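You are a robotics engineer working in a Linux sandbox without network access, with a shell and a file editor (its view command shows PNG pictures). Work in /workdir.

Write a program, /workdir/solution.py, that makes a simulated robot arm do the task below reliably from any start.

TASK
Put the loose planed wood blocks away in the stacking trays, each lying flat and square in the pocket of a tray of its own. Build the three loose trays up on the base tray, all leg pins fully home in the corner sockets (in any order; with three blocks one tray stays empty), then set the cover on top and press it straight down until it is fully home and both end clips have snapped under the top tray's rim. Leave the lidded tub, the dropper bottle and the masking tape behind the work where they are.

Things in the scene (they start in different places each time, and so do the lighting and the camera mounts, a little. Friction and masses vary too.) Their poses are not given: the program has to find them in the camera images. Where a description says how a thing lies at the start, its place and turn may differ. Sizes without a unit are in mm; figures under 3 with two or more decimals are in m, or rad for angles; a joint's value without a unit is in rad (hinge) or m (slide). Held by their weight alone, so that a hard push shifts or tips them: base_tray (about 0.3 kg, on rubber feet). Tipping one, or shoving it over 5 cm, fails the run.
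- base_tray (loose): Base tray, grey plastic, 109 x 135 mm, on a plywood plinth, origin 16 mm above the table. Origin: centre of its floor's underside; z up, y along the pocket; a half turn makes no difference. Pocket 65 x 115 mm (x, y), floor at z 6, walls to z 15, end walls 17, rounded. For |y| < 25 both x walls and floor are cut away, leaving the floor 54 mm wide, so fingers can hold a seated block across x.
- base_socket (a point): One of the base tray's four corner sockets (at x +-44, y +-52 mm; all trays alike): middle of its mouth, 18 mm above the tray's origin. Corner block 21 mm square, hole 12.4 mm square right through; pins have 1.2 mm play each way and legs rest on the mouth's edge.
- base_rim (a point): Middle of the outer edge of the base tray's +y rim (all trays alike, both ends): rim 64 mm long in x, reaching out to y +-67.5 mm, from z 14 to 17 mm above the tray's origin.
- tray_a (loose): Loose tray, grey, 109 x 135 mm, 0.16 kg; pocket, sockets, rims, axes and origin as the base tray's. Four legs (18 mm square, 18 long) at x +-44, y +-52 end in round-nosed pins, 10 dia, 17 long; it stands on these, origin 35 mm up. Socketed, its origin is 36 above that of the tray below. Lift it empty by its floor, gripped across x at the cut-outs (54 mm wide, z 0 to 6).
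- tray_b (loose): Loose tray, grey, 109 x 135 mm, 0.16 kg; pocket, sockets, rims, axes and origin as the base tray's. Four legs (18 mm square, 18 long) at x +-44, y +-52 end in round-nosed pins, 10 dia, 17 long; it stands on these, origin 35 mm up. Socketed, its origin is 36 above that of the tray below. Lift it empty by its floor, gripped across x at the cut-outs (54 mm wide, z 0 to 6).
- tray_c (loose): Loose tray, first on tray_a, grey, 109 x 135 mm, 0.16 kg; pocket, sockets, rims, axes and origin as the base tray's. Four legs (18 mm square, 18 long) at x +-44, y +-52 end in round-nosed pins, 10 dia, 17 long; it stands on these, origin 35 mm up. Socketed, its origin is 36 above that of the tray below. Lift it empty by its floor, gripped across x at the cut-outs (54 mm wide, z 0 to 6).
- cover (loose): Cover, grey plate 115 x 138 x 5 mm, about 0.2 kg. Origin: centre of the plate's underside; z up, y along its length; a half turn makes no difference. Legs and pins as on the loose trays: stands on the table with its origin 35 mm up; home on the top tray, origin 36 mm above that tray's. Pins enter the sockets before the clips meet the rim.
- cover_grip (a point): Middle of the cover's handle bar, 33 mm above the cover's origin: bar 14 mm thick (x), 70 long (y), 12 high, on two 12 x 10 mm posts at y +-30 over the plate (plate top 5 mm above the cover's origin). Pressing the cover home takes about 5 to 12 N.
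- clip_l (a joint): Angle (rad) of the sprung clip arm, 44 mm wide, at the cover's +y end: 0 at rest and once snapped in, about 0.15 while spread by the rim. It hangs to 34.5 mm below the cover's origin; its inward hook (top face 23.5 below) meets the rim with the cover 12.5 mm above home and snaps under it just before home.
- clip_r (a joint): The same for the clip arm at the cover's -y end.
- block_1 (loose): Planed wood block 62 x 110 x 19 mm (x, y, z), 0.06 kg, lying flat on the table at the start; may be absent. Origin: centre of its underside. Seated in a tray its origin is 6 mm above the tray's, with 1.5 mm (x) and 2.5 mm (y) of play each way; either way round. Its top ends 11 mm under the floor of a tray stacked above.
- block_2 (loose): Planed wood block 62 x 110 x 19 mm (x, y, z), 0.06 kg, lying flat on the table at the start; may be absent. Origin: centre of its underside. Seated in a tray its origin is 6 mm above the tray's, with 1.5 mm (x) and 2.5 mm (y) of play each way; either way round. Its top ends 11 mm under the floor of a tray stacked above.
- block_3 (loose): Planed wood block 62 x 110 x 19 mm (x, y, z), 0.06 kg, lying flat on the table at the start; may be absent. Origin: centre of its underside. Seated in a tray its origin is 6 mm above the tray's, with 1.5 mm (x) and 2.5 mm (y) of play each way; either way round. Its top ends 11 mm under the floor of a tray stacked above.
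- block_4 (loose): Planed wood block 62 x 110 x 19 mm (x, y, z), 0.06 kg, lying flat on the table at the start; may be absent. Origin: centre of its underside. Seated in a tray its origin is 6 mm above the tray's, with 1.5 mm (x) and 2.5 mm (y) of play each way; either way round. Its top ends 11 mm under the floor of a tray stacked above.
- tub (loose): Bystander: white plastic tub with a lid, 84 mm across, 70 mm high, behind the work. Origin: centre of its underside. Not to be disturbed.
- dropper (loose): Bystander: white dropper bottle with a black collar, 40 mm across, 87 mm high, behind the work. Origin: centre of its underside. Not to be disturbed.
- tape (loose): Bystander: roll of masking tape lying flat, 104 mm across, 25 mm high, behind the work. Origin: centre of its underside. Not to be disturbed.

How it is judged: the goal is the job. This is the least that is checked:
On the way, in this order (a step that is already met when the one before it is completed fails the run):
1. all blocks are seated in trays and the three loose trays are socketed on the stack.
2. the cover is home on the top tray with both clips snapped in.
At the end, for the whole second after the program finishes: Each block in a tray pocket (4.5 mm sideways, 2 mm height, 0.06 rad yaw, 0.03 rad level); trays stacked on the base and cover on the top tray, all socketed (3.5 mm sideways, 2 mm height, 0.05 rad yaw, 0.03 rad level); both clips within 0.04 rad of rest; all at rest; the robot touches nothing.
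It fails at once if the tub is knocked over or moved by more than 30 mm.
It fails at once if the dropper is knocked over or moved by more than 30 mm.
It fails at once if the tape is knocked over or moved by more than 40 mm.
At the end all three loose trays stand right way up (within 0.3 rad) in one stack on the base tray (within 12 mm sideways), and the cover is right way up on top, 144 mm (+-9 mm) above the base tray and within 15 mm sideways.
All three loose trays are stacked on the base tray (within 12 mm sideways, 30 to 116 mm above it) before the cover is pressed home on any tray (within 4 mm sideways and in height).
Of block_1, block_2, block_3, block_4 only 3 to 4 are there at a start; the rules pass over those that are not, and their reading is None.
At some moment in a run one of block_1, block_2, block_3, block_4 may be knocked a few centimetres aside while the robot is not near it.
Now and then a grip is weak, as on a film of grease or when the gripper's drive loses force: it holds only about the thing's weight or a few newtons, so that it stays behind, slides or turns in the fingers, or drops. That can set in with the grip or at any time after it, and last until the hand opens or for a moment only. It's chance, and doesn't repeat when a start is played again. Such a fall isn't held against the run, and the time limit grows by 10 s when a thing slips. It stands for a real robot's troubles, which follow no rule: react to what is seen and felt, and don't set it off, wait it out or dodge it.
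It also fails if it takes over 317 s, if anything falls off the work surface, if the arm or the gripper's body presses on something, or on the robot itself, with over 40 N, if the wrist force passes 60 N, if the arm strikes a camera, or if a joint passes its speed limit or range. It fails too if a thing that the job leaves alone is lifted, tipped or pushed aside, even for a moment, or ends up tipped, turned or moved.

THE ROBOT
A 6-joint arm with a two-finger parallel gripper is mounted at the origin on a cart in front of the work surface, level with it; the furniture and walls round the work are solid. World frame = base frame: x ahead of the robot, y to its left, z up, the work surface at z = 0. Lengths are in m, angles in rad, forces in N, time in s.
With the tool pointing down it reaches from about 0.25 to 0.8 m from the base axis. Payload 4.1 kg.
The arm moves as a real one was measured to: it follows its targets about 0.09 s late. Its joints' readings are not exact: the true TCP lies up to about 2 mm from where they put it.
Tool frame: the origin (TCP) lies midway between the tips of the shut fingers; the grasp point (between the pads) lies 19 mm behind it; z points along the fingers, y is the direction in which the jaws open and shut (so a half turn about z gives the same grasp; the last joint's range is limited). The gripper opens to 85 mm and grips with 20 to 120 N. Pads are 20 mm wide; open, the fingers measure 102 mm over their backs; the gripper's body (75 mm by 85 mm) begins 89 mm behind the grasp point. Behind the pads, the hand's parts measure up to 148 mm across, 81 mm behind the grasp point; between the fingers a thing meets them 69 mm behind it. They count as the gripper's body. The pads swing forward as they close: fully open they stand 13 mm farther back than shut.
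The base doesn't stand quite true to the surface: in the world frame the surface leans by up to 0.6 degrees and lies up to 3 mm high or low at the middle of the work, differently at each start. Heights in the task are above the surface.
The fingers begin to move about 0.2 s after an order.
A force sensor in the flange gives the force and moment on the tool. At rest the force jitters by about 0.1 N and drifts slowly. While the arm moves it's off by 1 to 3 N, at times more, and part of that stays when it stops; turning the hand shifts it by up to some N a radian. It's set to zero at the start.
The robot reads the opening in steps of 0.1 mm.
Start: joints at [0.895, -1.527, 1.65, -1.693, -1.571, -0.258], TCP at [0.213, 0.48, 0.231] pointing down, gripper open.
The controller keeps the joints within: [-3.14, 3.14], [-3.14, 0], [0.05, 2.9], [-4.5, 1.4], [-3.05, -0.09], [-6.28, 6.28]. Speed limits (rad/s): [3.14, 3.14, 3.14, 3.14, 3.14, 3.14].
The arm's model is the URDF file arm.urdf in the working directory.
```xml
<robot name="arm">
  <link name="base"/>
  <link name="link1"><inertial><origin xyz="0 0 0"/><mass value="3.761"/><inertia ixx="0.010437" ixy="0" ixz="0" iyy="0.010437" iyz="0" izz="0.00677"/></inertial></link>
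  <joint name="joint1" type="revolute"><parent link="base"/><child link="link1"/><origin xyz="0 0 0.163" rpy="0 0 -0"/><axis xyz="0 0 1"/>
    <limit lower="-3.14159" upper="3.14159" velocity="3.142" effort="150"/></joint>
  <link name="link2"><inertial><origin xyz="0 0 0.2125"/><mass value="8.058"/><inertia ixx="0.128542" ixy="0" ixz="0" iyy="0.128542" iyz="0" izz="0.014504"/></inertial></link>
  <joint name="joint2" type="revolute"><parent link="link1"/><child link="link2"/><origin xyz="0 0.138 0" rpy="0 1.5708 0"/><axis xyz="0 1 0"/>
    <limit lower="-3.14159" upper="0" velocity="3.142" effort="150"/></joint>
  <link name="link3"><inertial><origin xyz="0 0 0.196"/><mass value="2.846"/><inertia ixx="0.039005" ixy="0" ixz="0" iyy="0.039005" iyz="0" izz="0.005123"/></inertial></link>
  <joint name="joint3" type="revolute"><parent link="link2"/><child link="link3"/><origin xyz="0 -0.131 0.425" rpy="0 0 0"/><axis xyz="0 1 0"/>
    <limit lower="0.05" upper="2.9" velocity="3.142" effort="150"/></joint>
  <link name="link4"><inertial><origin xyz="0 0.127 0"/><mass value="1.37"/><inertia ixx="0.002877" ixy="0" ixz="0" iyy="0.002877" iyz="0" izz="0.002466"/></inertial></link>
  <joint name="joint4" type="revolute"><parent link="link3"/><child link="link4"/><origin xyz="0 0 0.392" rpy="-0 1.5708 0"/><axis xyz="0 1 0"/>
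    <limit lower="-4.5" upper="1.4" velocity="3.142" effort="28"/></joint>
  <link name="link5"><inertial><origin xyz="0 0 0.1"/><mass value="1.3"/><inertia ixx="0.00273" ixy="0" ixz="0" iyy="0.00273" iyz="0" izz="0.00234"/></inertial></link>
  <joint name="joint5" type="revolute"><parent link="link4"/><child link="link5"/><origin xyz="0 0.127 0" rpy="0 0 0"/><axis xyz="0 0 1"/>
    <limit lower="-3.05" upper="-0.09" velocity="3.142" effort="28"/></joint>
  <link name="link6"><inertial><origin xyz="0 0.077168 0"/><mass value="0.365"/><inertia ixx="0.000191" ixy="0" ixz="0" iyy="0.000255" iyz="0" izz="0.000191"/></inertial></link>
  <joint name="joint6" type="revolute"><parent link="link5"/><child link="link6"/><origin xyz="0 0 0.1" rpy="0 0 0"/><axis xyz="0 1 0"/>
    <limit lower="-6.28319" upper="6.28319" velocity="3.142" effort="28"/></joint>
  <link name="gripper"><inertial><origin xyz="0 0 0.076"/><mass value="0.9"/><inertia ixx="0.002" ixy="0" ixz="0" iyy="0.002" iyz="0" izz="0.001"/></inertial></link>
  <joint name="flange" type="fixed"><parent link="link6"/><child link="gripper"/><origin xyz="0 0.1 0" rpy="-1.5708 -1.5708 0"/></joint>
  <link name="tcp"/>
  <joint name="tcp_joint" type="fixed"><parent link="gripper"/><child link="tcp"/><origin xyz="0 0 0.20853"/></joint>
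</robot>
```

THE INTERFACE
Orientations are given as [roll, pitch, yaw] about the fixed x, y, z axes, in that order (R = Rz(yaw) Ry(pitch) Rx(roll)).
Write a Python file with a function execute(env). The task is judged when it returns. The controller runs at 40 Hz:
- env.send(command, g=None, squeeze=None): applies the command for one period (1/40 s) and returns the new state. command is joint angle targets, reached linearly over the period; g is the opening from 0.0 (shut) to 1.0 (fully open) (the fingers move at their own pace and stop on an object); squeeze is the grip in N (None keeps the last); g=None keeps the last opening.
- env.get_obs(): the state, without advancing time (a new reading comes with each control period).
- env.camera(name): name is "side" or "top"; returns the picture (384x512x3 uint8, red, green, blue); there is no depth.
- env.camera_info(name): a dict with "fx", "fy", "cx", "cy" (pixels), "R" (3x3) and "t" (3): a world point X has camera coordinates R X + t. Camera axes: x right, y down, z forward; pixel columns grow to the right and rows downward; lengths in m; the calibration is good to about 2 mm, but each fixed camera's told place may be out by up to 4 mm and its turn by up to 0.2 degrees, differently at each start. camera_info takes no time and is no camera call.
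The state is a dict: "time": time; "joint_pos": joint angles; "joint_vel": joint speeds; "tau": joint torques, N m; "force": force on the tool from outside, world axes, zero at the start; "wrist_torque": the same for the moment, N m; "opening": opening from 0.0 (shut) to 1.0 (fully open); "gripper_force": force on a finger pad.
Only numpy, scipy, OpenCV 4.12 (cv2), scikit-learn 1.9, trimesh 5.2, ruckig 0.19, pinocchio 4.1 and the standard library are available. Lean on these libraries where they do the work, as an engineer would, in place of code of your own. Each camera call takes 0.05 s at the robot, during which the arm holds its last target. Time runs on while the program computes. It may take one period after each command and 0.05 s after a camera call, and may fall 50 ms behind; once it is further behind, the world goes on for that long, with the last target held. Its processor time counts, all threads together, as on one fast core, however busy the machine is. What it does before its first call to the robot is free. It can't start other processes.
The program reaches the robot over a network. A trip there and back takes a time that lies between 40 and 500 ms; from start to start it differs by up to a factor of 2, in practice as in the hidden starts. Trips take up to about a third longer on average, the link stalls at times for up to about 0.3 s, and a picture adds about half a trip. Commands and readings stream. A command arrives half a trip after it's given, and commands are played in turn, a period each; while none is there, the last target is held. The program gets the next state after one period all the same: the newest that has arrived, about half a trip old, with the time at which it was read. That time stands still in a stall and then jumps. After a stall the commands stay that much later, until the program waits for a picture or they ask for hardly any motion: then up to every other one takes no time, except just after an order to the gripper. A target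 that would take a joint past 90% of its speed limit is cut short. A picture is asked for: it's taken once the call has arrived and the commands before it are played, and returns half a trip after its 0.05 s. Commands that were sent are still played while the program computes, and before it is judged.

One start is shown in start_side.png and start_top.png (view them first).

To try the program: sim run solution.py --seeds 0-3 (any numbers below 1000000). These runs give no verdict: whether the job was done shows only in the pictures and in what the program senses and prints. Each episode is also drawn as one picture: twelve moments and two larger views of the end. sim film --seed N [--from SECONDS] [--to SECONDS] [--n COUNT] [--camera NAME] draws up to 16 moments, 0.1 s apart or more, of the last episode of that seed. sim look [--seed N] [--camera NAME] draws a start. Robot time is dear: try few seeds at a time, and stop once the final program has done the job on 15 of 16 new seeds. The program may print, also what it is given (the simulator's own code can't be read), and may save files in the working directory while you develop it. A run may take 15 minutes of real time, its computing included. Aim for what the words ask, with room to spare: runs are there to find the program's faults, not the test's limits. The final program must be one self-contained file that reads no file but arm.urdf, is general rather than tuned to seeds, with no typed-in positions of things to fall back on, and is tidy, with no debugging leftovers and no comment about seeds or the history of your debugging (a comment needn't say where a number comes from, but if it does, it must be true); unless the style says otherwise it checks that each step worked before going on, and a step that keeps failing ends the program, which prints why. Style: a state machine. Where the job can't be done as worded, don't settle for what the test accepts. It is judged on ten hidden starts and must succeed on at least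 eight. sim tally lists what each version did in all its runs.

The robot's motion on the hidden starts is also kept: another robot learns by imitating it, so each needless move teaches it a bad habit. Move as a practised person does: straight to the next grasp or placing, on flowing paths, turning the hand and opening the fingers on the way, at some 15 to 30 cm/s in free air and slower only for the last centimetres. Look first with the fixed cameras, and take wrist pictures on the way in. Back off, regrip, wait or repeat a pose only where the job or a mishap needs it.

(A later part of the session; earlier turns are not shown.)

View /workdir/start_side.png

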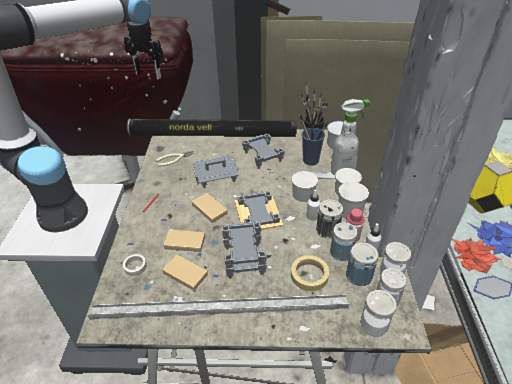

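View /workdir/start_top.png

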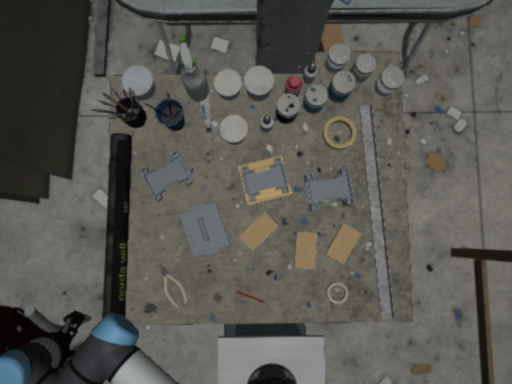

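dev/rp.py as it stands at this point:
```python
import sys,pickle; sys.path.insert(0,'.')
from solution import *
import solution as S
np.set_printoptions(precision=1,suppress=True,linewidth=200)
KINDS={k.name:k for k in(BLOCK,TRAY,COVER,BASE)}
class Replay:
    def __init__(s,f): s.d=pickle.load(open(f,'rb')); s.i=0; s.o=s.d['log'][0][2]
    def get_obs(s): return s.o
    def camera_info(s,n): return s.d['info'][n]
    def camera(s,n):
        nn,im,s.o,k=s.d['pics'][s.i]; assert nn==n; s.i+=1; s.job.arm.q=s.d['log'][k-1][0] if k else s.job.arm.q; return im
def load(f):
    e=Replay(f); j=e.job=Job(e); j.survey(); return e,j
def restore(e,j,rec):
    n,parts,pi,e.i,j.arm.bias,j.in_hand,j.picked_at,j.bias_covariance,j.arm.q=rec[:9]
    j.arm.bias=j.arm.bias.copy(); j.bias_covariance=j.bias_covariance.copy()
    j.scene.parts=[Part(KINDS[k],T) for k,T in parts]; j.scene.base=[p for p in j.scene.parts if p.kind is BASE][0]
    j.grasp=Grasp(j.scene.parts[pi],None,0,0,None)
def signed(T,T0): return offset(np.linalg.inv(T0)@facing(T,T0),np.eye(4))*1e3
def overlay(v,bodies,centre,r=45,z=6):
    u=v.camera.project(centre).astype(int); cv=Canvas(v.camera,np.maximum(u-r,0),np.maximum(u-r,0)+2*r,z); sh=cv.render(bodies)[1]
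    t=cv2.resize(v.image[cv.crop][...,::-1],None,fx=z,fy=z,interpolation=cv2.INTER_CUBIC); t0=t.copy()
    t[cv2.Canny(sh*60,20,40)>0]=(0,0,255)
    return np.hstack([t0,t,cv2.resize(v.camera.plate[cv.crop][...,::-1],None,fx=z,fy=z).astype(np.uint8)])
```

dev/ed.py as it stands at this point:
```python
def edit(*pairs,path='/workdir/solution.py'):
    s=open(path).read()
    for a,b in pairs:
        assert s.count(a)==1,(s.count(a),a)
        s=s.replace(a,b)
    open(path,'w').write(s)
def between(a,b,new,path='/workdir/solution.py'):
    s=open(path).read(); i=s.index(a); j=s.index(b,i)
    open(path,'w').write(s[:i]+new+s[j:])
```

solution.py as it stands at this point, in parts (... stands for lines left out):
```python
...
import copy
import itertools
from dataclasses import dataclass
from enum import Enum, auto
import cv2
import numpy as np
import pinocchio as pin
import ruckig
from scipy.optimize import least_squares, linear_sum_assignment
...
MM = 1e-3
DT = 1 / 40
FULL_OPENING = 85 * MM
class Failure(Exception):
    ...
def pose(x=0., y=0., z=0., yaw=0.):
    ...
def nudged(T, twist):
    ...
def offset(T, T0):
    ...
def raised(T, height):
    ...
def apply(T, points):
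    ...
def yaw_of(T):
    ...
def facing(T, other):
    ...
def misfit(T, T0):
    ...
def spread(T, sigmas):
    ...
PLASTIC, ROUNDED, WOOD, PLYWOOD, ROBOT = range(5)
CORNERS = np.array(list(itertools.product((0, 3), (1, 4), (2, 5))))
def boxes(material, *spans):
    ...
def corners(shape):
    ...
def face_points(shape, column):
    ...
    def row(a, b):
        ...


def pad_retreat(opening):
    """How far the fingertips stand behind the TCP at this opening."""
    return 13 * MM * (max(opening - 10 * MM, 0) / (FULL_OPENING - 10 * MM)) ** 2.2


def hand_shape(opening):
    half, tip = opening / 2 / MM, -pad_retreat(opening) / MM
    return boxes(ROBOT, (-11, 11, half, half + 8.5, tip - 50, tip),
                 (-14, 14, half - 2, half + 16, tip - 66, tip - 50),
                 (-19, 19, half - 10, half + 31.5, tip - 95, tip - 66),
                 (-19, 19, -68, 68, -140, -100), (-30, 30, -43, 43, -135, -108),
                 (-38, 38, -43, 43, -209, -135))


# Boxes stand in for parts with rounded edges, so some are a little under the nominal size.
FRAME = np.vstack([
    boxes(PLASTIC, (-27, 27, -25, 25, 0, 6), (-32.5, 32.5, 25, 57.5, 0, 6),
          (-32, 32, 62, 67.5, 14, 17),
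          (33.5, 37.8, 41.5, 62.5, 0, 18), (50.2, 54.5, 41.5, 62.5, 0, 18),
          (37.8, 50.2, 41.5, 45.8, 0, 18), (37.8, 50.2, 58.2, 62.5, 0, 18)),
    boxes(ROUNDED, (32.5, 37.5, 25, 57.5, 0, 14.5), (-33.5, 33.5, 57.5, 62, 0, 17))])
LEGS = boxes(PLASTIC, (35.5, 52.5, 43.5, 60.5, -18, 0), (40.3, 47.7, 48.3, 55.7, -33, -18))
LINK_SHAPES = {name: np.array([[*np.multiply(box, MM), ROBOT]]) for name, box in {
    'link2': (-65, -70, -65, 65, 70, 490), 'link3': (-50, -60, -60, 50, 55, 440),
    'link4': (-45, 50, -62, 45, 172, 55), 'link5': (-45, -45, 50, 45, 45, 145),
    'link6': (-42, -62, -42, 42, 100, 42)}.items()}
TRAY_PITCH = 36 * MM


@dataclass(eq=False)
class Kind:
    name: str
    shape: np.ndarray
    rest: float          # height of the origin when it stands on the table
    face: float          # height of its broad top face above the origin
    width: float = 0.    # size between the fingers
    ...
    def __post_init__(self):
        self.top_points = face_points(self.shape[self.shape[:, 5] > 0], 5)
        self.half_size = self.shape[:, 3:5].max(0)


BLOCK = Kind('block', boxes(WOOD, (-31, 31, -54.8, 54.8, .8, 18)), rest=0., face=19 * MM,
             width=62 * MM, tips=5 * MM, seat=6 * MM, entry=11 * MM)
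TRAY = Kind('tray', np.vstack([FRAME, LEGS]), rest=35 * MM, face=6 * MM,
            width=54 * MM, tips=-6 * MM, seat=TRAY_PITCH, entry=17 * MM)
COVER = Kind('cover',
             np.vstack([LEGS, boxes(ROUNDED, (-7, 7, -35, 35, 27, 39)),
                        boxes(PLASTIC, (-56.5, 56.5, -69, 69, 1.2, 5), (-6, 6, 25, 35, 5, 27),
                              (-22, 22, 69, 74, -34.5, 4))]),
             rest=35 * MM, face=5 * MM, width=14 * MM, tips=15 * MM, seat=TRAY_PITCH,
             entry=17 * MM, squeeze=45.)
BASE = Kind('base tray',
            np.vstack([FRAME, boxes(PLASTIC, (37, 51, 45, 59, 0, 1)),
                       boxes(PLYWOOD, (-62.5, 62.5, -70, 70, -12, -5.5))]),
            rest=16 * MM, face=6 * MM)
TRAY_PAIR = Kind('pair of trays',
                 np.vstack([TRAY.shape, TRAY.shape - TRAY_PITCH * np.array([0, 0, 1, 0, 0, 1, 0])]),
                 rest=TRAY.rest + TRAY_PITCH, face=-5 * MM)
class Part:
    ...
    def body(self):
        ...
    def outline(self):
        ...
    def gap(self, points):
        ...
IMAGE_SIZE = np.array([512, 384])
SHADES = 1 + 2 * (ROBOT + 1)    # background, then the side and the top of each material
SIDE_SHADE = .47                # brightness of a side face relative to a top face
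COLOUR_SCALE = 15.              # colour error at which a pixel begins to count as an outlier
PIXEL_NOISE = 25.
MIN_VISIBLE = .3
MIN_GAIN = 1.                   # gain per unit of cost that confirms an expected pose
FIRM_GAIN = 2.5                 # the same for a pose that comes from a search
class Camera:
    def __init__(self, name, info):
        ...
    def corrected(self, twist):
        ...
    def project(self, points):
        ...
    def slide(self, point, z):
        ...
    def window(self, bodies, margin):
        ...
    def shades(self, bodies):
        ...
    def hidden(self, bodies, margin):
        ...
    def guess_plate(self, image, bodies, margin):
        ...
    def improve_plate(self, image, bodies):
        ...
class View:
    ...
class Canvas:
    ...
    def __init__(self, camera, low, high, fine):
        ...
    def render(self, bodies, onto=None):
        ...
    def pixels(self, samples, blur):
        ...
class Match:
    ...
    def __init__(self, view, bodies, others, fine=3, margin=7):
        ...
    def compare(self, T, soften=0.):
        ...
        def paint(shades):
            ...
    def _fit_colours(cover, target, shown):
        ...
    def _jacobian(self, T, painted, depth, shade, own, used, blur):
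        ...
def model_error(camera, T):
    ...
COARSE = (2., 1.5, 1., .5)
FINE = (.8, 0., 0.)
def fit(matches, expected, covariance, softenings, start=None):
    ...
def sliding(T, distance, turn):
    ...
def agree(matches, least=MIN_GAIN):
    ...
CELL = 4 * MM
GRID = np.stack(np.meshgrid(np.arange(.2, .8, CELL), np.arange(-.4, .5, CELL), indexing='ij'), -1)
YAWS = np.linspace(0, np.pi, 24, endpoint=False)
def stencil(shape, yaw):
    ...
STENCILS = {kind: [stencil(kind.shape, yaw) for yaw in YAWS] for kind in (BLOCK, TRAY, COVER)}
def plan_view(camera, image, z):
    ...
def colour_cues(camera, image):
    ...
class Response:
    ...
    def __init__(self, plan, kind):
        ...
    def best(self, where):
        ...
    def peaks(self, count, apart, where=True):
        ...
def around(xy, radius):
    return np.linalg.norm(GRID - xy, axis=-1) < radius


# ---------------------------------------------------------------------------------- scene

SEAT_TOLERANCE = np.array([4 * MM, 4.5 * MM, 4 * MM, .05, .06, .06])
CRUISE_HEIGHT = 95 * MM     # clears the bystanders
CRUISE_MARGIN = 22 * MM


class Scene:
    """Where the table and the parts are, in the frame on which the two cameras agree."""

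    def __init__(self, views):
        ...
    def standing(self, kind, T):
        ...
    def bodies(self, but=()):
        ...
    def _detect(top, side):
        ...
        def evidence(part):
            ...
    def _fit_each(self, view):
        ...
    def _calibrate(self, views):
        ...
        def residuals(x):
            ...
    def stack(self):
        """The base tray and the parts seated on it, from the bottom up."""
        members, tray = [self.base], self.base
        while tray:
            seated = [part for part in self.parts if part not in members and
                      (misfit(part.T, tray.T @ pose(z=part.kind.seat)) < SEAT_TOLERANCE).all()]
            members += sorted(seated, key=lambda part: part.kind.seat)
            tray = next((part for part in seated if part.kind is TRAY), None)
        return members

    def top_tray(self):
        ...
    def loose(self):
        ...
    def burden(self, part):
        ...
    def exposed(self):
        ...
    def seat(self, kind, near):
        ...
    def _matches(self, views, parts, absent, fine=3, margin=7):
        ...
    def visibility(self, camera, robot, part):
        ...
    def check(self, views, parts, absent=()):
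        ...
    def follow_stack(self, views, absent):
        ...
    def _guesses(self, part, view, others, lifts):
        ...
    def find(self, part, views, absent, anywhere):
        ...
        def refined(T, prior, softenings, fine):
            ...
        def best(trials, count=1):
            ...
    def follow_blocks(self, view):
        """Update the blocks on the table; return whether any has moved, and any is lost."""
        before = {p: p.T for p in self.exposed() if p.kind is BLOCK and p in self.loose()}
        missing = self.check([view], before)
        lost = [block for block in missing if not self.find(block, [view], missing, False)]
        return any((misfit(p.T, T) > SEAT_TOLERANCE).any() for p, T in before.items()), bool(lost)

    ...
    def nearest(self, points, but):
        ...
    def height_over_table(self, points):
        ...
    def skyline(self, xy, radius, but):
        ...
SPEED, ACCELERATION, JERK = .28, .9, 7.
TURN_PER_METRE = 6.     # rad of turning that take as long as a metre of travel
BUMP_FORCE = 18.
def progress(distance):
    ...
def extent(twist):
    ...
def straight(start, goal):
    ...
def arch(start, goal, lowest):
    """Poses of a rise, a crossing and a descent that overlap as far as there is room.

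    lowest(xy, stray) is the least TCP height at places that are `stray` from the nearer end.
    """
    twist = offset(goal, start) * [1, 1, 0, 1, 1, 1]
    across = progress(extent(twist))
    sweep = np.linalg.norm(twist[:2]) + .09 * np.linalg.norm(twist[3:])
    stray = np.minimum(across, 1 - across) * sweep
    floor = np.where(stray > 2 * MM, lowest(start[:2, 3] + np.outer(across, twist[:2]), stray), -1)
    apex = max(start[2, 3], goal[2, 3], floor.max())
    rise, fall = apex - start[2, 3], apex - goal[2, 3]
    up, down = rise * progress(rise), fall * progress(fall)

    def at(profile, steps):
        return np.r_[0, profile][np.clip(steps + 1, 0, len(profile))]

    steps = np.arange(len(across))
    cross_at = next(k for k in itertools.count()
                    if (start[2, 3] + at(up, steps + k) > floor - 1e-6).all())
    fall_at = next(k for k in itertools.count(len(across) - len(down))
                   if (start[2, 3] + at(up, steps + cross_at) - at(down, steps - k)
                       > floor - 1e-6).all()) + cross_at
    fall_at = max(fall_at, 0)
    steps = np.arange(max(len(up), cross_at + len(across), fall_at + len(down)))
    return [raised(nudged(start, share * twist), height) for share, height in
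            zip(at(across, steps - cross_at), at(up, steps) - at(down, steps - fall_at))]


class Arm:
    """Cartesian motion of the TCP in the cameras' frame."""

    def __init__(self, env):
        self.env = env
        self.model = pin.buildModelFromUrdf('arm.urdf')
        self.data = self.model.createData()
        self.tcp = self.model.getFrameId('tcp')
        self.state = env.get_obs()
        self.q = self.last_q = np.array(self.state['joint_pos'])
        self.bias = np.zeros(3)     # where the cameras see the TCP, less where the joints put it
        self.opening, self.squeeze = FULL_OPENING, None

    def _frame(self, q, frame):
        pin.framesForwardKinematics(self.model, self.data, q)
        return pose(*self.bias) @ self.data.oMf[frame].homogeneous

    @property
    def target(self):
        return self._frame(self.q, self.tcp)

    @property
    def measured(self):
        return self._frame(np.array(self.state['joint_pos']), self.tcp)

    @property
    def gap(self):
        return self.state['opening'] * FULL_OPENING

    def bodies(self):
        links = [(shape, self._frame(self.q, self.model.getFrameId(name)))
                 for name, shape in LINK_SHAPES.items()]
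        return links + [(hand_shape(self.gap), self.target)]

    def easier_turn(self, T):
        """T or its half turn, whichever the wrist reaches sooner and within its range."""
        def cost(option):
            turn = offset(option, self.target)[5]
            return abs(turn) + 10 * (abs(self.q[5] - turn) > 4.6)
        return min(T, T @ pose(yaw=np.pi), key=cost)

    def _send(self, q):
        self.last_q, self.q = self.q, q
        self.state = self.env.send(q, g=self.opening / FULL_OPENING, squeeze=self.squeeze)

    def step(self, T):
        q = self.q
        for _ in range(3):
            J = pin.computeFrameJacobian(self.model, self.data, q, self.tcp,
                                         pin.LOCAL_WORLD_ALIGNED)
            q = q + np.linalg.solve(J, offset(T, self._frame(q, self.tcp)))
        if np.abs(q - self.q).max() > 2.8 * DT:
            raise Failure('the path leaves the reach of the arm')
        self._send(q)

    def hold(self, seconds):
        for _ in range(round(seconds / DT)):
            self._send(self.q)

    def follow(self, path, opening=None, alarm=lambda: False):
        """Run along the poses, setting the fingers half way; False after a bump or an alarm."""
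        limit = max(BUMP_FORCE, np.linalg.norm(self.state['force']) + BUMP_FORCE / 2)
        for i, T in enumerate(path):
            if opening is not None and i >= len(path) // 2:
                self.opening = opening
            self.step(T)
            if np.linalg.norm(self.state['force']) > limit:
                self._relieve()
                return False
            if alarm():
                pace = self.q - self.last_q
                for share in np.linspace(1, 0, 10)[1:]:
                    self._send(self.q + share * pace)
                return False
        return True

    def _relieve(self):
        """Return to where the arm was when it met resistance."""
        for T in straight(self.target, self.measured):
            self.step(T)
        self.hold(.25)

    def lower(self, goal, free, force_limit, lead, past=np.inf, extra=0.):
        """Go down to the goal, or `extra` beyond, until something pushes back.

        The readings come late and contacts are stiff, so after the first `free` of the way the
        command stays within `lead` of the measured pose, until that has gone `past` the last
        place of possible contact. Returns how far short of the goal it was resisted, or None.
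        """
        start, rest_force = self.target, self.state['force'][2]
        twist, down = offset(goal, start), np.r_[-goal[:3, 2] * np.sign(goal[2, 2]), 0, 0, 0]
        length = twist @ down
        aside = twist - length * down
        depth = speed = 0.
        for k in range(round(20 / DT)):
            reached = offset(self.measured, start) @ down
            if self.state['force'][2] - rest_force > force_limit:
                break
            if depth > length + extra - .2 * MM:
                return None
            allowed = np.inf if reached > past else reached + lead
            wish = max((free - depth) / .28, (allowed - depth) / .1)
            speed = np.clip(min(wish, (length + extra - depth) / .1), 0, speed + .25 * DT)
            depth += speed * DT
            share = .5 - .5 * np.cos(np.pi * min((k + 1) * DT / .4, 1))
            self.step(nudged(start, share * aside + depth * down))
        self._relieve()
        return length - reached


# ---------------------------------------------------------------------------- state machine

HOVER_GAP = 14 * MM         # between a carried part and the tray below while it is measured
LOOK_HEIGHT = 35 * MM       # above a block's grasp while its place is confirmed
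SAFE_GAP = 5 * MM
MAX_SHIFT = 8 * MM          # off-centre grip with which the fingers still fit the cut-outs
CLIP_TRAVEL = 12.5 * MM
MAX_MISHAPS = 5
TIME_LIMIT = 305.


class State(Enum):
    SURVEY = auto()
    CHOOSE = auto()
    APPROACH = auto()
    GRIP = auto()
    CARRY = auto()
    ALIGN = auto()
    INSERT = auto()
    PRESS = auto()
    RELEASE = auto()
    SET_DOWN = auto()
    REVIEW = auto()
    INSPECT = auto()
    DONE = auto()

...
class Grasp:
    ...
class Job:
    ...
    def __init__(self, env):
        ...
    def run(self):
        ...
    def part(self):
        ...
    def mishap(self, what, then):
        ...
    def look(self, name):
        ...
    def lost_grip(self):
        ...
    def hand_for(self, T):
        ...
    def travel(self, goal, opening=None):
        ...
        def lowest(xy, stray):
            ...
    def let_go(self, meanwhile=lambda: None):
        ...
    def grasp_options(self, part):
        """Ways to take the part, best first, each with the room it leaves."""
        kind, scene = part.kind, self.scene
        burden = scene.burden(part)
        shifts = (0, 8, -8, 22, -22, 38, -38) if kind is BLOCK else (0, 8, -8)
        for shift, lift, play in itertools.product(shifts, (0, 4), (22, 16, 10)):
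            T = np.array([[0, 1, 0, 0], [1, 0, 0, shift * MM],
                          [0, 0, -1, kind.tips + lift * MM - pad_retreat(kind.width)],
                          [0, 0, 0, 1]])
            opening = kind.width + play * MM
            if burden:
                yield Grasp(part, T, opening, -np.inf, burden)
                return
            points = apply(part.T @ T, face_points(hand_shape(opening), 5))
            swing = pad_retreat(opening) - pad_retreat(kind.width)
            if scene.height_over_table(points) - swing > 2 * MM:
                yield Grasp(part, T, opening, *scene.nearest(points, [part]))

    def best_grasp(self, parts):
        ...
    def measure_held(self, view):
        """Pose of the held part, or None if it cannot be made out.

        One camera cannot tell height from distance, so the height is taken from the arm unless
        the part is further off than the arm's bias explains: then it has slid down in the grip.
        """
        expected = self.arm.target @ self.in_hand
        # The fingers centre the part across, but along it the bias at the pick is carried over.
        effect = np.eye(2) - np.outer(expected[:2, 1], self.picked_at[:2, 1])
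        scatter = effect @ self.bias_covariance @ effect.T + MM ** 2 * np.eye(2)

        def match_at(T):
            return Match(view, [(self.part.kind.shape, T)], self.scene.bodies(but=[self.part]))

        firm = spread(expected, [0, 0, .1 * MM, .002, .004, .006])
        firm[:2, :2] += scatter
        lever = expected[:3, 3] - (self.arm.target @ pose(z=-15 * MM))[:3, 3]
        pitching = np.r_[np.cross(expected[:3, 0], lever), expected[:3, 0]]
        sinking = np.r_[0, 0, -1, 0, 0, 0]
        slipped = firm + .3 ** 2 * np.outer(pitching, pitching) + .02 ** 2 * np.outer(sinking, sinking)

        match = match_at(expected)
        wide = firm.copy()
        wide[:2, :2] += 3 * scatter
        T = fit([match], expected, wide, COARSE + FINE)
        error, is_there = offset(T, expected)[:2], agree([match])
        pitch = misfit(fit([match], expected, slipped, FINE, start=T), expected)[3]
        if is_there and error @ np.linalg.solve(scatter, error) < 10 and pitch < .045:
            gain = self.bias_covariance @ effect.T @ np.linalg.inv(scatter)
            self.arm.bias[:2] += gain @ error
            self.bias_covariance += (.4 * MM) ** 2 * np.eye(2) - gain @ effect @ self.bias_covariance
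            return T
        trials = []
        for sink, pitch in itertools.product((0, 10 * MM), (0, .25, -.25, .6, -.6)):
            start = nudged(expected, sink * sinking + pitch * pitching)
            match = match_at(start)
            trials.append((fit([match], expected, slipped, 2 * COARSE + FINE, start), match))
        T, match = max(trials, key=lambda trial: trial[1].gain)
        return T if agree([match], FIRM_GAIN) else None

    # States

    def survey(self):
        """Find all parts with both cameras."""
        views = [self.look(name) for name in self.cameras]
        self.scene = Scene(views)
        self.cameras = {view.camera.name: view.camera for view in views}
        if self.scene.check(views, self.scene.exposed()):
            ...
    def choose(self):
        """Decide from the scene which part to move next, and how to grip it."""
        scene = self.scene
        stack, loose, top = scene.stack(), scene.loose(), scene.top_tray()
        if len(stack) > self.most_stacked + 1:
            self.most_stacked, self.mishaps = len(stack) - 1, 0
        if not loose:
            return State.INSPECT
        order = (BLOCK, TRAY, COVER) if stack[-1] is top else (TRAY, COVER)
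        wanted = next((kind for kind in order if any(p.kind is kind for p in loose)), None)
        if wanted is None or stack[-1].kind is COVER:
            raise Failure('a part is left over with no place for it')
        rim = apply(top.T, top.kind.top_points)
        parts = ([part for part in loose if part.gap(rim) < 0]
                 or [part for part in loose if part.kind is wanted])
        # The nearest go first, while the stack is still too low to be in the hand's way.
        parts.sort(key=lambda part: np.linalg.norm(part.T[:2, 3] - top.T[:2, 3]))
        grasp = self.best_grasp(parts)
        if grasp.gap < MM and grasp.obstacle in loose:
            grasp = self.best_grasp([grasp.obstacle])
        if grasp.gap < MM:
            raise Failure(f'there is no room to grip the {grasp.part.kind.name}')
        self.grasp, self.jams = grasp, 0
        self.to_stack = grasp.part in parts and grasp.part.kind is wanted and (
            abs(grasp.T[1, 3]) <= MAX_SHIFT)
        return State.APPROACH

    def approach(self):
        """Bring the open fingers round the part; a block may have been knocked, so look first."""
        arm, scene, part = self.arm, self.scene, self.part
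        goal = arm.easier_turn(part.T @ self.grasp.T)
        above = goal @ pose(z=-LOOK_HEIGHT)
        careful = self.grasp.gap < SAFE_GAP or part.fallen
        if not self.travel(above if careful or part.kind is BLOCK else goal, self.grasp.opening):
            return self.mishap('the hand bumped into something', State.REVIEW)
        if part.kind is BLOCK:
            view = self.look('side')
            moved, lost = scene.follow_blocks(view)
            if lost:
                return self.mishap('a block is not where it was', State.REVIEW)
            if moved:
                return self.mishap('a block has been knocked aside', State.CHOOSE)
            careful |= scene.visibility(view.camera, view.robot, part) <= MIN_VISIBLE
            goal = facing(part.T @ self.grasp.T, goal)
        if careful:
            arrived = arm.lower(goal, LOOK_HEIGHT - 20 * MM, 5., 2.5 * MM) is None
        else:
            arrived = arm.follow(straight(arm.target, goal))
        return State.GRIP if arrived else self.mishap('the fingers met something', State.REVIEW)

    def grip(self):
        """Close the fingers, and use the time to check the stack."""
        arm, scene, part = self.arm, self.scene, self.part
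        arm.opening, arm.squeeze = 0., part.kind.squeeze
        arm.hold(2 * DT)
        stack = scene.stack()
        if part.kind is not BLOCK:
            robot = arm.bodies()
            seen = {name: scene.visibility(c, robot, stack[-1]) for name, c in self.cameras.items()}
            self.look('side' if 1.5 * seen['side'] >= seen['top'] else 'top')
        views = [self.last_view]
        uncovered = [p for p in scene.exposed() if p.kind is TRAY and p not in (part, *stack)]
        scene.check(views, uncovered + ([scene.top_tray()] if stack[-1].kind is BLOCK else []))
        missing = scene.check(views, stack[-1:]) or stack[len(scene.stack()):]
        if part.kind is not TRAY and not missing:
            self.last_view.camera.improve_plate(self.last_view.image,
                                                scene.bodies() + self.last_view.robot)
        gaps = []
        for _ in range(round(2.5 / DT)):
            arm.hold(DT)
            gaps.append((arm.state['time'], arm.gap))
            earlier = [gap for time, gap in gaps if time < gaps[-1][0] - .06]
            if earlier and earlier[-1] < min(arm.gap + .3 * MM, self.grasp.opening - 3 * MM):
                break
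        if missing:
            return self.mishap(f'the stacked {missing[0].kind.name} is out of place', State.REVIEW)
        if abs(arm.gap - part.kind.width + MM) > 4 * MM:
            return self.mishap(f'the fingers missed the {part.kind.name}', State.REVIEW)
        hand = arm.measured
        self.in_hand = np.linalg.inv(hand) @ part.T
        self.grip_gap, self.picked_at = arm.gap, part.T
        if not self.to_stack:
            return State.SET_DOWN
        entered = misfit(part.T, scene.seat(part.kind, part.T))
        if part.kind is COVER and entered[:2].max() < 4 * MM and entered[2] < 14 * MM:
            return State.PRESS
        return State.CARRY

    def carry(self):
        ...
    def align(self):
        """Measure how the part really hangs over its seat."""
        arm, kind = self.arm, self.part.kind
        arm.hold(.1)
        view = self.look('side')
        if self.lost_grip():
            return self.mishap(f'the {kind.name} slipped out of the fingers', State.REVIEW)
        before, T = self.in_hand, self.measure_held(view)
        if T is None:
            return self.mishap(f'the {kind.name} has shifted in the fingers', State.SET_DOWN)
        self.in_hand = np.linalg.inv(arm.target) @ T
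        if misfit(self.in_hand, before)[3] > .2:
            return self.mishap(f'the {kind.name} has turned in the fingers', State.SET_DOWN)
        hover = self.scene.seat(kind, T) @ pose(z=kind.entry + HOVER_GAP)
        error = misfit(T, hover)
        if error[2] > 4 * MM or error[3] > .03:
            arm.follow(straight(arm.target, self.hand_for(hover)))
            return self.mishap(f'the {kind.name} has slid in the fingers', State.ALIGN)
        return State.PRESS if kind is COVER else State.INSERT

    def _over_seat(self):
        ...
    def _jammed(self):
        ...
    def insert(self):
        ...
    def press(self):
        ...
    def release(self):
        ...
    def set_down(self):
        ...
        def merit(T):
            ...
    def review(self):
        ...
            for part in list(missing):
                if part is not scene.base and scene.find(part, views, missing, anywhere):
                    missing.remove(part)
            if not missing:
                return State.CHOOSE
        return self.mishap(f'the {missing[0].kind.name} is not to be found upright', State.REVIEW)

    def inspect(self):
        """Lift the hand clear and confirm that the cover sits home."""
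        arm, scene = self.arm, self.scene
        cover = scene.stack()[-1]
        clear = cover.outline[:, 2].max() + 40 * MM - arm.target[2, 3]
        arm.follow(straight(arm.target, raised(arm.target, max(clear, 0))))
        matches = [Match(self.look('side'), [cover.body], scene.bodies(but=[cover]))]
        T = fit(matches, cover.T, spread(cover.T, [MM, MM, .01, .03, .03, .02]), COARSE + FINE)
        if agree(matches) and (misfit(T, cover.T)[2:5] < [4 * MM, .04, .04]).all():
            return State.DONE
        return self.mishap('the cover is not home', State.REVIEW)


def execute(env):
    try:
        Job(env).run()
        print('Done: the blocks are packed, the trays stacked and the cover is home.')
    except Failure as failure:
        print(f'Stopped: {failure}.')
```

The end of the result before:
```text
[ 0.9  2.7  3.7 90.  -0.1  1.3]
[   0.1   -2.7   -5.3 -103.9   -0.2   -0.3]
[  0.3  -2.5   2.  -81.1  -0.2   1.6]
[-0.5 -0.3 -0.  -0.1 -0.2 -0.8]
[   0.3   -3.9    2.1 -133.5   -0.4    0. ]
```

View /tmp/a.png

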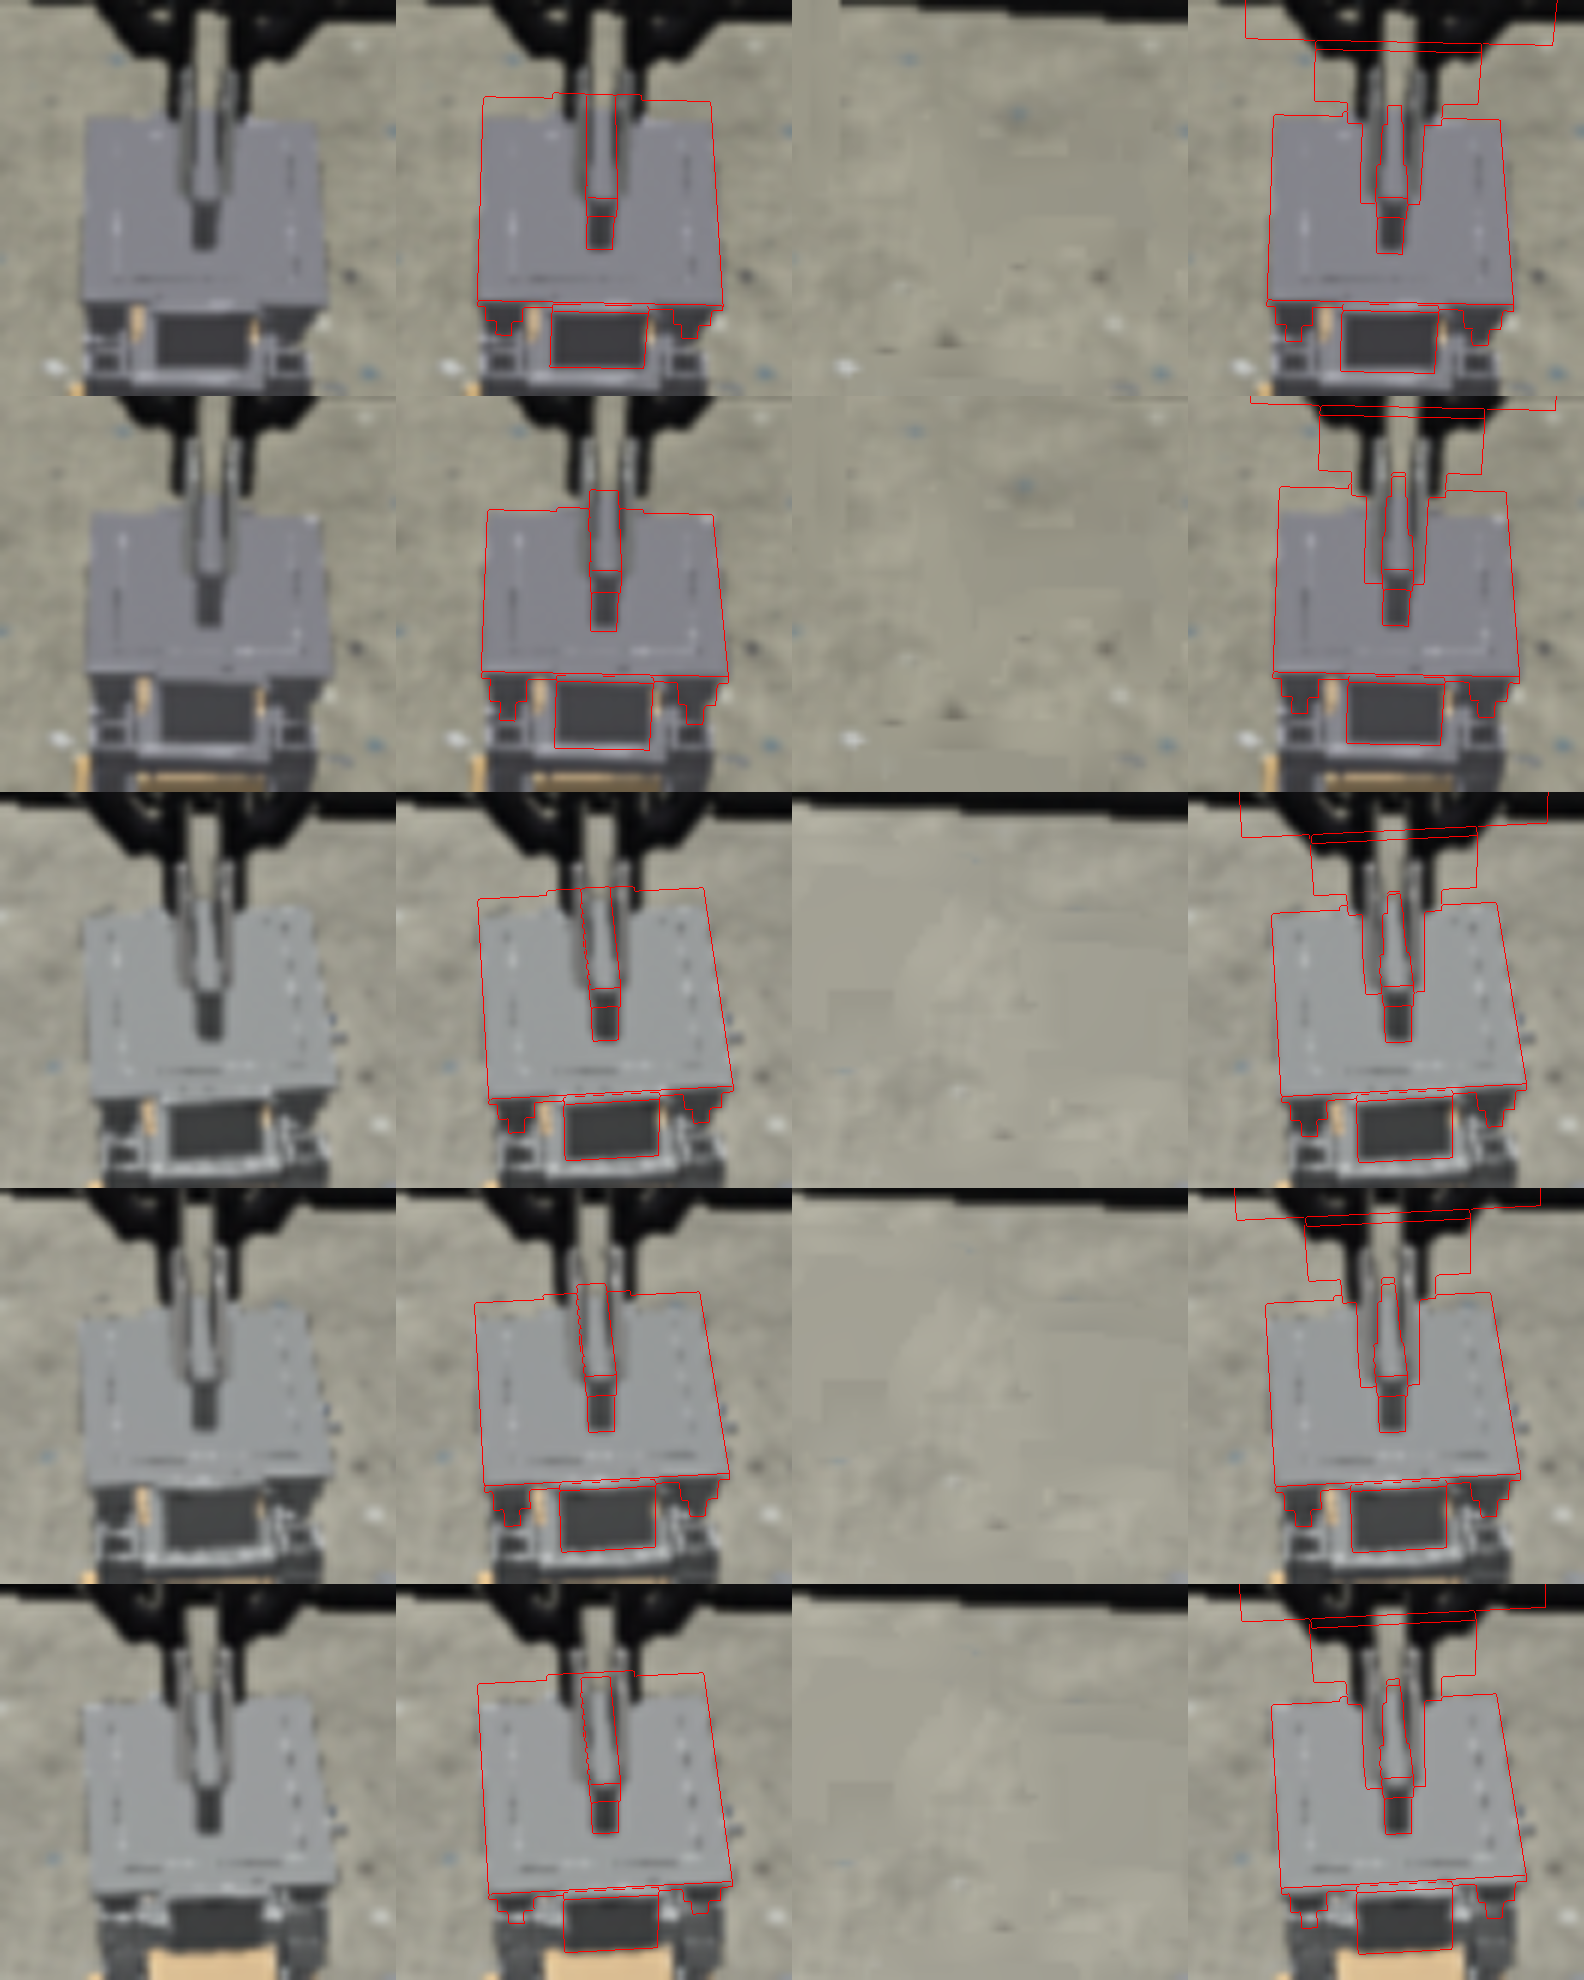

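```bash
cd /workdir; cat > dev/t12.py <<'E'
from rp import *
import glob
from multiprocessing import Pool
exec(open('dev/t6.py').read().split('op=S.Resp')[0].split('np.set_p')[1].split('\n',1)[1])
G=dict(cx=56.5,cy=69,c0=1.2,c1=5,k0=69,k1=74,kb=-34.5,kt=4,kx=22,leg=8.5,legz=-18,pin=3.7,pinz=-33,bar=7,by=35,b0=27,b1=39,px=6,py=35,tip=3.7,tipz=-29)
def build(G):
    g=type('g',(),G)
    L=boxes(PLASTIC,(44-g.leg,44+g.leg,52-g.leg,52+g.leg,g.legz,0),(44-g.pin,44+g.pin,52-g.pin,52+g.pin,g.pinz,g.legz))
    return np.vstack([L,boxes(ROUNDED,(-g.bar,g.bar,-g.by,g.by,g.b0,g.b1)),boxes(PLASTIC,(-g.cx,g.cx,-g.cy,g.cy,g.c0,g.c1),(-g.px,g.px,25,g.py,5,g.b0),(-g.kx,g.kx,g.k0,g.k1,g.kb,g.kt))]),np.vstack([FRAME,L])
def prep(a):
    if isinstance(a,int):
        j=Job(Env(pickle.load(open(f'data/c{a}.pkl','rb')))); j.survey(); V=[j.look(n) for n in j.cameras]; p=[p for p in j.scene.parts if p.kind is COVER][0]
        return [(V,p.T,j.scene.bodies([p]))]
    e,j=load(a); recs=[r for r in e.d['extra']['rev'] if r[0]=='align' and r[1][r[2]][0]=='cover']
    restore(e,j,recs[0]); v=j.look('side'); return [([v],j.arm.target@j.in_hand,j.scene.bodies([j.part]))]
with Pool(4) as pool: D=sum(pool.map(prep,list(range(20))+sorted(glob.glob('data/run_17*.pkl'))),[])
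MS=[[Match(v,[(COVER.shape,T)],o,4,6) for v in V] for V,T,o in D]
def job(a):
    i,G,T,n=a; ms=MS[i]
    for m in ms: m.members=[(build(G)[0],np.eye(4))]
    T=fit(ms,T,sliding(T,.003,.02),(0,)*n)
    for m in ms: m.compare(T)
    p=signed(fit(ms[-1:],T,spread(T,[.003,.003,.003,.2,.003,.01]),(0,)*6),T)[3]*np.sign(T[0,0]) if n>1 else 0
    return sum(m.cost for m in ms)*(3 if i>=20 else 1),T,p
pool=Pool(4); P=[d[1] for d in D]
def ev(G,n=1):
    o=pool.map(job,[(i,G,T,n) for i,T in enumerate(P)])
    if n>1: P[:]=[x[1] for x in o]; print('pitch',np.array([x[2] for x in o]))
    return sum(x[0] for x in o)
for rep in range(4):
    print(ev(G,3))
    for k in 'k1 kb kt kx cy c0 c1 cx leg legz pin pinz by b1 b0 py px bar'.split():
        h=.8; a,b,c=[ev({**G,k:G[k]+s*h}) for s in(-1,0,1)]; cur=a+c-2*b
        G[k]=round(G[k]+h*float(np.clip((a-c)/(2*cur) if cur>0 else np.sign(a-c),-1.5,1.5)),1)
    print(G,flush=True)
print(ev(G,3))
E
time OMP_NUM_THREADS=1 python dev/t12.py
```

```text
pitch [17.  22.8  7.1 73.4 63.2 17.5 25.1 62.5 23.4 18.1 16.1 -1.7 26.2 74.6 17.6 23.2 38.3 59.6 25.7 14.2 31.8  9.5 46.5 29.  62.2]
10812.097
{'cx': 57.3, 'cy': 69.8, 'c0': 1.3, 'c1': 4.2, 'k0': 69, 'k1': 73.9, 'kb': -33.3, 'kt': 4.2, 'kx': 22.1, 'leg': 8.5, 'legz': -18.1, 'pin': 3.8, 'pinz': -32.8, 'bar': 6.3, 'by': 35.3, 'b0': 28.2, 'b1': 37.8, 'px': 5.3, 'py': 33.8, 'tip': 3.7, 'tipz': -29}
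pitch [16.2 19.4  5.2 52.  40.9 18.9 21.6 34.1 17.5 13.7 18.8 -3.9 32.7 44.9 15.6 32.  25.  20.7 17.6  9.8 21.5  2.1 20.7 11.5 27.9]
9645.368
{'cx': 57.0, 'cy': 69.7, 'c0': 1.1, 'c1': 3.7, 'k0': 69, 'k1': 74.0, 'kb': -32.1, 'kt': 3.9, 'kx': 21.9, 'leg': 8.4, 'legz': -17.6, 'pin': 3.9, 'pinz': -33.6, 'bar': 6.4, 'by': 34.6, 'b0': 27.9, 'b1': 37.4, 'px': 5.3, 'py': 33.9, 'tip': 3.7, 'tipz': -29}
pitch [17.1 15.4  4.7 67.4 34.  15.9 21.4 24.7 16.7 14.3 18.6 -1.4 25.4 43.3 18.9 27.5 23.6 13.6 17.1  7.7 18.  -6.6 11.4  6.1 12.1]
9176.452
{'cx': 57.0, 'cy': 69.4, 'c0': 0.6, 'c1': 3.5, 'k0': 69, 'k1': 74.8, 'kb': -31.4, 'kt': 3.6, 'kx': 21.8, 'leg': 8.5, 'legz': -17.7, 'pin': 3.7, 'pinz': -33.4, 'bar': 6.4, 'by': 34.6, 'b0': 28.1, 'b1': 37.3, 'px': 5.4, 'py': 34.0, 'tip': 3.7, 'tipz': -29}
pitch [ 14.4  12.4   0.7  37.4   9.7   9.4  10.7  12.   16.2  11.   16.6  -2.5  22.1  22.3  15.   18.7  17.5   9.3   7.7   7.4   4.3 -12.   12.6   1.4  -4.6]
8804.998
{'cx': 57.0, 'cy': 69.3, 'c0': 0.6, 'c1': 3.4, 'k0': 69, 'k1': 74.9, 'kb': -31.2, 'kt': 3.6, 'kx': 21.8, 'leg': 8.5, 'legz': -17.8, 'pin': 3.8, 'pinz': -33.4, 'bar': 6.4, 'by': 34.7, 'b0': 28.0, 'b1': 37.2, 'px': 5.4, 'py': 34.0, 'tip': 3.7, 'tipz': -29}
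pitch [ 14.2  12.    0.4  42.8  12.5  10.2  10.9  12.5  15.1  11.8  17.5  -2.9  21.1  21.8  15.4  18.1  17.8   9.8   9.    7.2   4.6 -14.6  14.7   2.   -4.3]
8755.682

real	1m32.297s
user	5m25.024s
sys	0m1.984s
```

```bash
cd /workdir; python - <<'E'
import sys; sys.path.insert(0,'dev')
from ed import *
between("             np.vstack([LEGS, boxes(ROUNDED","             rest=35 * MM, face=5","""             np.vstack([LEGS, boxes(ROUNDED, (-6.4, 6.4, -34.7, 34.7, 28, 37.2)),
                        boxes(PLASTIC, (-57, 57, -69.3, 69.3, .6, 3.4), (-5.4, 5.4, 25, 34, 3, 28),
                              (-21.8, 21.8, 69, 74.9, -31.2, 3.6))]),
""")
between("        firm = spread(expected","    # States",'''        lever = expected[:3, 3] - (self.arm.target @ pose(z=-15 * MM))[:3, 3]
        pitching = np.r_[np.cross(expected[:3, 0], lever), expected[:3, 0]]
        sinking = np.r_[0, 0, -1, 0, 0, 0]
        firm = spread(expected, [0, 0, .1 * MM, .002, .004, .006])
        firm[:2, :2] += scatter
        sunk = firm + np.outer(.02 * sinking, .02 * sinking)
        turned = sunk + np.outer(.3 * pitching, .3 * pitching)

        def is_level(T):
            return misfit(T, expected)[3] < MIN_PITCH

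        match, wide = match_at(expected), firm.copy()
        wide[:2, :2] += 2 * scatter
        T = fit([match], expected, wide, COARSE + FINE)
        error = offset(T, expected)[:2]
        if (agree([match], FIRM_GAIN) and error @ np.linalg.solve(scatter, error) < 10
                and is_level(fit([match], expected, turned, FINE, start=T))):
            gain = self.bias_covariance @ effect.T @ np.linalg.inv(scatter)
            self.arm.bias[:2] += gain @ error
            self.bias_covariance += BIAS_DRIFT - gain @ effect @ self.bias_covariance
            return T
        trials = []
        for sink, pitch in itertools.product((0, 10 * MM), (0, .25, -.25, .6, -.6)):
            start = nudged(expected, sink * sinking + pitch * pitching)
            match = match_at(start)
            trials.append((fit([match], expected, turned, 2 * COARSE + FINE, start), match))
        T, match = max(trials, key=lambda trial: trial[1].gain)
        if is_level(T):
            T = fit([match], expected, sunk, FINE, start=T)
        return T if agree([match], FIRM_GAIN) else None

''')
between("    def inspect(self)","\n\ndef execute",'''    def _clear_cover(self):
        arm, cover = self.arm, self.scene.stack()[-1]
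        clear = cover.outline[:, 2].max() + 35 * MM - arm.target[2, 3]
        arm.follow(straight(arm.target, raised(arm.target, max(clear, 0))))

    def inspect(self):
        """Lift the hand clear and confirm that the cover sits home."""
        scene = self.scene
        cover = scene.stack()[-1]
        self._clear_cover()
        home = scene.seat(COVER, cover.T)
        matches = [Match(self.look('side'), [cover.body], scene.bodies(but=[cover]))]
        cover.T = fit(matches, home, spread(home, [MM, MM, .01, .06, .02, .02]), COARSE + FINE,
                      start=cover.T)
        if not agree(matches, FIRM_GAIN) or cover in scene.loose():
            return self.mishap('the cover is out of place', State.REVIEW)
        if (misfit(cover.T, home)[2:5] > [3 * MM, .04, .04]).any():
            return self.mishap('the cover is not home', State.PUSH)
        return State.DONE

    def push(self):
        """Press on the handle of a cover that is in its sockets, with the fingers shut."""
        arm = self.arm
        home = self.scene.seat(COVER, self.part.T)
        goal = arm.easier_turn(home @ grip_pose(0, HANDLE_TOP))
        self.travel(raised(goal, CLIP_TRAVEL + HOVER_GAP), opening=0.)
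        arm.hold(.5)
        arm.lower(goal, HOVER_GAP - 4 * MM, 22., 3 * MM, extra=6 * MM)
        return State.INSPECT
''')
edit(("    INSPECT = auto()\n","    INSPECT = auto()\n    PUSH = auto()\n"),
("CLIP_TRAVEL = 12.5 * MM\n","MIN_PITCH = .07             # least turn of a part in the fingers that a picture shows reliably\nBIAS_DRIFT = (.4 * MM) ** 2 * np.eye(2)\n"),
("TRAY_PITCH = 36 * MM\n","TRAY_PITCH = 36 * MM\nCLIP_TRAVEL = 12.5 * MM     # height of the cover above home when its clips meet the rim\nHANDLE_TOP = 39 * MM\n"),
("""        entered = misfit(part.T, scene.seat(part.kind, part.T))
        if part.kind is COVER and entered[:2].max() < 4 * MM and entered[2] < 14 * MM:
            return State.PRESS
        return State.CARRY
""","""        return State.CARRY if self.to_stack else State.SET_DOWN
"""),
("""        if not self.to_stack:
            return State.SET_DOWN
""",""),
("""            seated = [part for part in self.parts if part not in members and
                      (misfit(part.T, tray.T @ pose(z=part.kind.seat)) < SEAT_TOLERANCE).all()]
""","""            seated = [part for part in self.parts if part not in members and
                      (misfit(part.T, tray.T @ pose(z=part.kind.seat))
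                       < (COVER_TOLERANCE if part.kind is COVER else SEAT_TOLERANCE)).all()]
"""),
("CRUISE_HEIGHT =","COVER_TOLERANCE = np.array([4 * MM, 5 * MM, 15 * MM, .15, .08, .06])    # resting on its clips\nCRUISE_HEIGHT ="),
("""            T = np.array([[0, 1, 0, 0], [1, 0, 0, shift * MM],
                          [0, 0, -1, kind.tips + lift * MM - pad_retreat(kind.width)],
                          [0, 0, 0, 1]])
""","""            T = grip_pose(shift * MM, kind.tips + lift * MM - pad_retreat(kind.width))
"""),
("def hand_shape(",'''def grip_pose(y, z):
    """The TCP in a part's frame, pointing down with the jaws across the part's x axis."""
    return np.array([[0, 1, 0, 0], [1, 0, 0, y], [0, 0, -1, z], [0, 0, 0, 1.]])


def hand_shape('''),
("""            moved, lost = scene.follow_blocks(view)
            if lost:
                return self.mishap('a block is not where it was', State.REVIEW)
            if moved:
                return self.mishap('a block has been knocked aside', State.CHOOSE)
""","""            moved, lost = scene.follow_blocks(view)
            if lost:
                return self.mishap('a block is not where it was', State.REVIEW)
            if part in moved or moved and self.best_grasp([part]).gap < self.grasp.gap < np.inf:
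                return self.mishap('a block has been knocked aside', State.CHOOSE)
"""),
("""        return any((misfit(p.T, T) > SEAT_TOLERANCE).any() for p, T in before.items()), bool(lost)
""","""        return [p for p, T in before.items() if (misfit(p.T, T) > SEAT_TOLERANCE).any()], lost
"""),
("return whether any has moved, and any is lost.","return those that have moved and those that are lost."),
("if part in moved or moved and self.best_grasp([part]).gap < self.grasp.gap < np.inf:","""hand = apply(goal, face_points(hand_shape(self.grasp.opening), 5))
            if part in moved or any(block.gap(hand) < SAFE_GAP for block in moved):"""),
("""        # The nearest go first, while the stack is still too low to be in the hand's way.
        parts.sort(key=lambda part: np.linalg.norm(part.T[:2, 3] - top.T[:2, 3]))
""","""        # Keep to an unfinished part. Otherwise the nearest go first, while the stack is too low
        # to be in the hand's way.
        parts.sort(key=lambda part: (not self.grasp or part is not self.part,
                                     np.linalg.norm(part.T[:2, 3] - top.T[:2, 3])))
"""),
("error[2] > 4 * MM or error[3] > .03","error[2] > 7 * MM or error[3] > MIN_PITCH / 2"),
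("misfit(self.in_hand, before)[3] > .2:","misfit(self.in_hand, before)[3] > .25:"),
)
E
cat > dev/t13.py <<'E'
from rp import *
import glob
for f in sorted(glob.glob('data/run_*.pkl')):
    d=pickle.load(open(f,'rb')); recs=d['extra']['rev']; P=sorted(recs[-1][1],key=lambda p:p[1][2,3]); out=[]; tr=P[0][1]
    for k,T in P[1:]:
        o=(T[:3,3]-(tr@pose(z=KINDS[k].seat))[:3,3])*1e3; out.append('%s(%.1f %.1f)%s'%(k[0],o[0],o[1],'+' if T[1,1]>0 else '-'))
        if k=='tray': tr=T
    print(f[-10:],*out)
E
python dev/t13.py
```

```text
173084.pkl b(0.4 0.5)- t(0.7 1.1)+ b(-0.1 0.1)- t(0.4 1.2)+ b(-0.2 -1.2)- t(0.0 0.4)+ c(0.0 0.0)-
178204.pkl b(0.5 2.7)+ t(0.4 0.6)+ b(-0.6 -0.7)- t(0.1 0.9)- b(-0.1 0.6)- t(0.4 0.8)- c(0.0 0.0)-
178205.pkl b(0.1 1.9)+ t(0.0 0.1)- b(0.7 1.0)- t(0.3 1.4)+ b(1.0 2.1)+ t(0.4 1.2)+ c(2.4 0.7)+
178227.pkl b(-0.1 -0.1)- t(-0.4 0.0)+ b(-0.2 -0.2)- t(0.0 -0.0)- b(0.0 -0.5)- t(0.0 1.3)+ b(-0.1 -1.0)+ c(0.0 0.0)-
178229.pkl b(0.6 1.1)+ t(0.1 1.0)- b(0.3 1.4)+ t(-0.1 0.7)- b(-0.3 0.2)+ t(-0.5 0.8)- c(0.0 0.0)-
```

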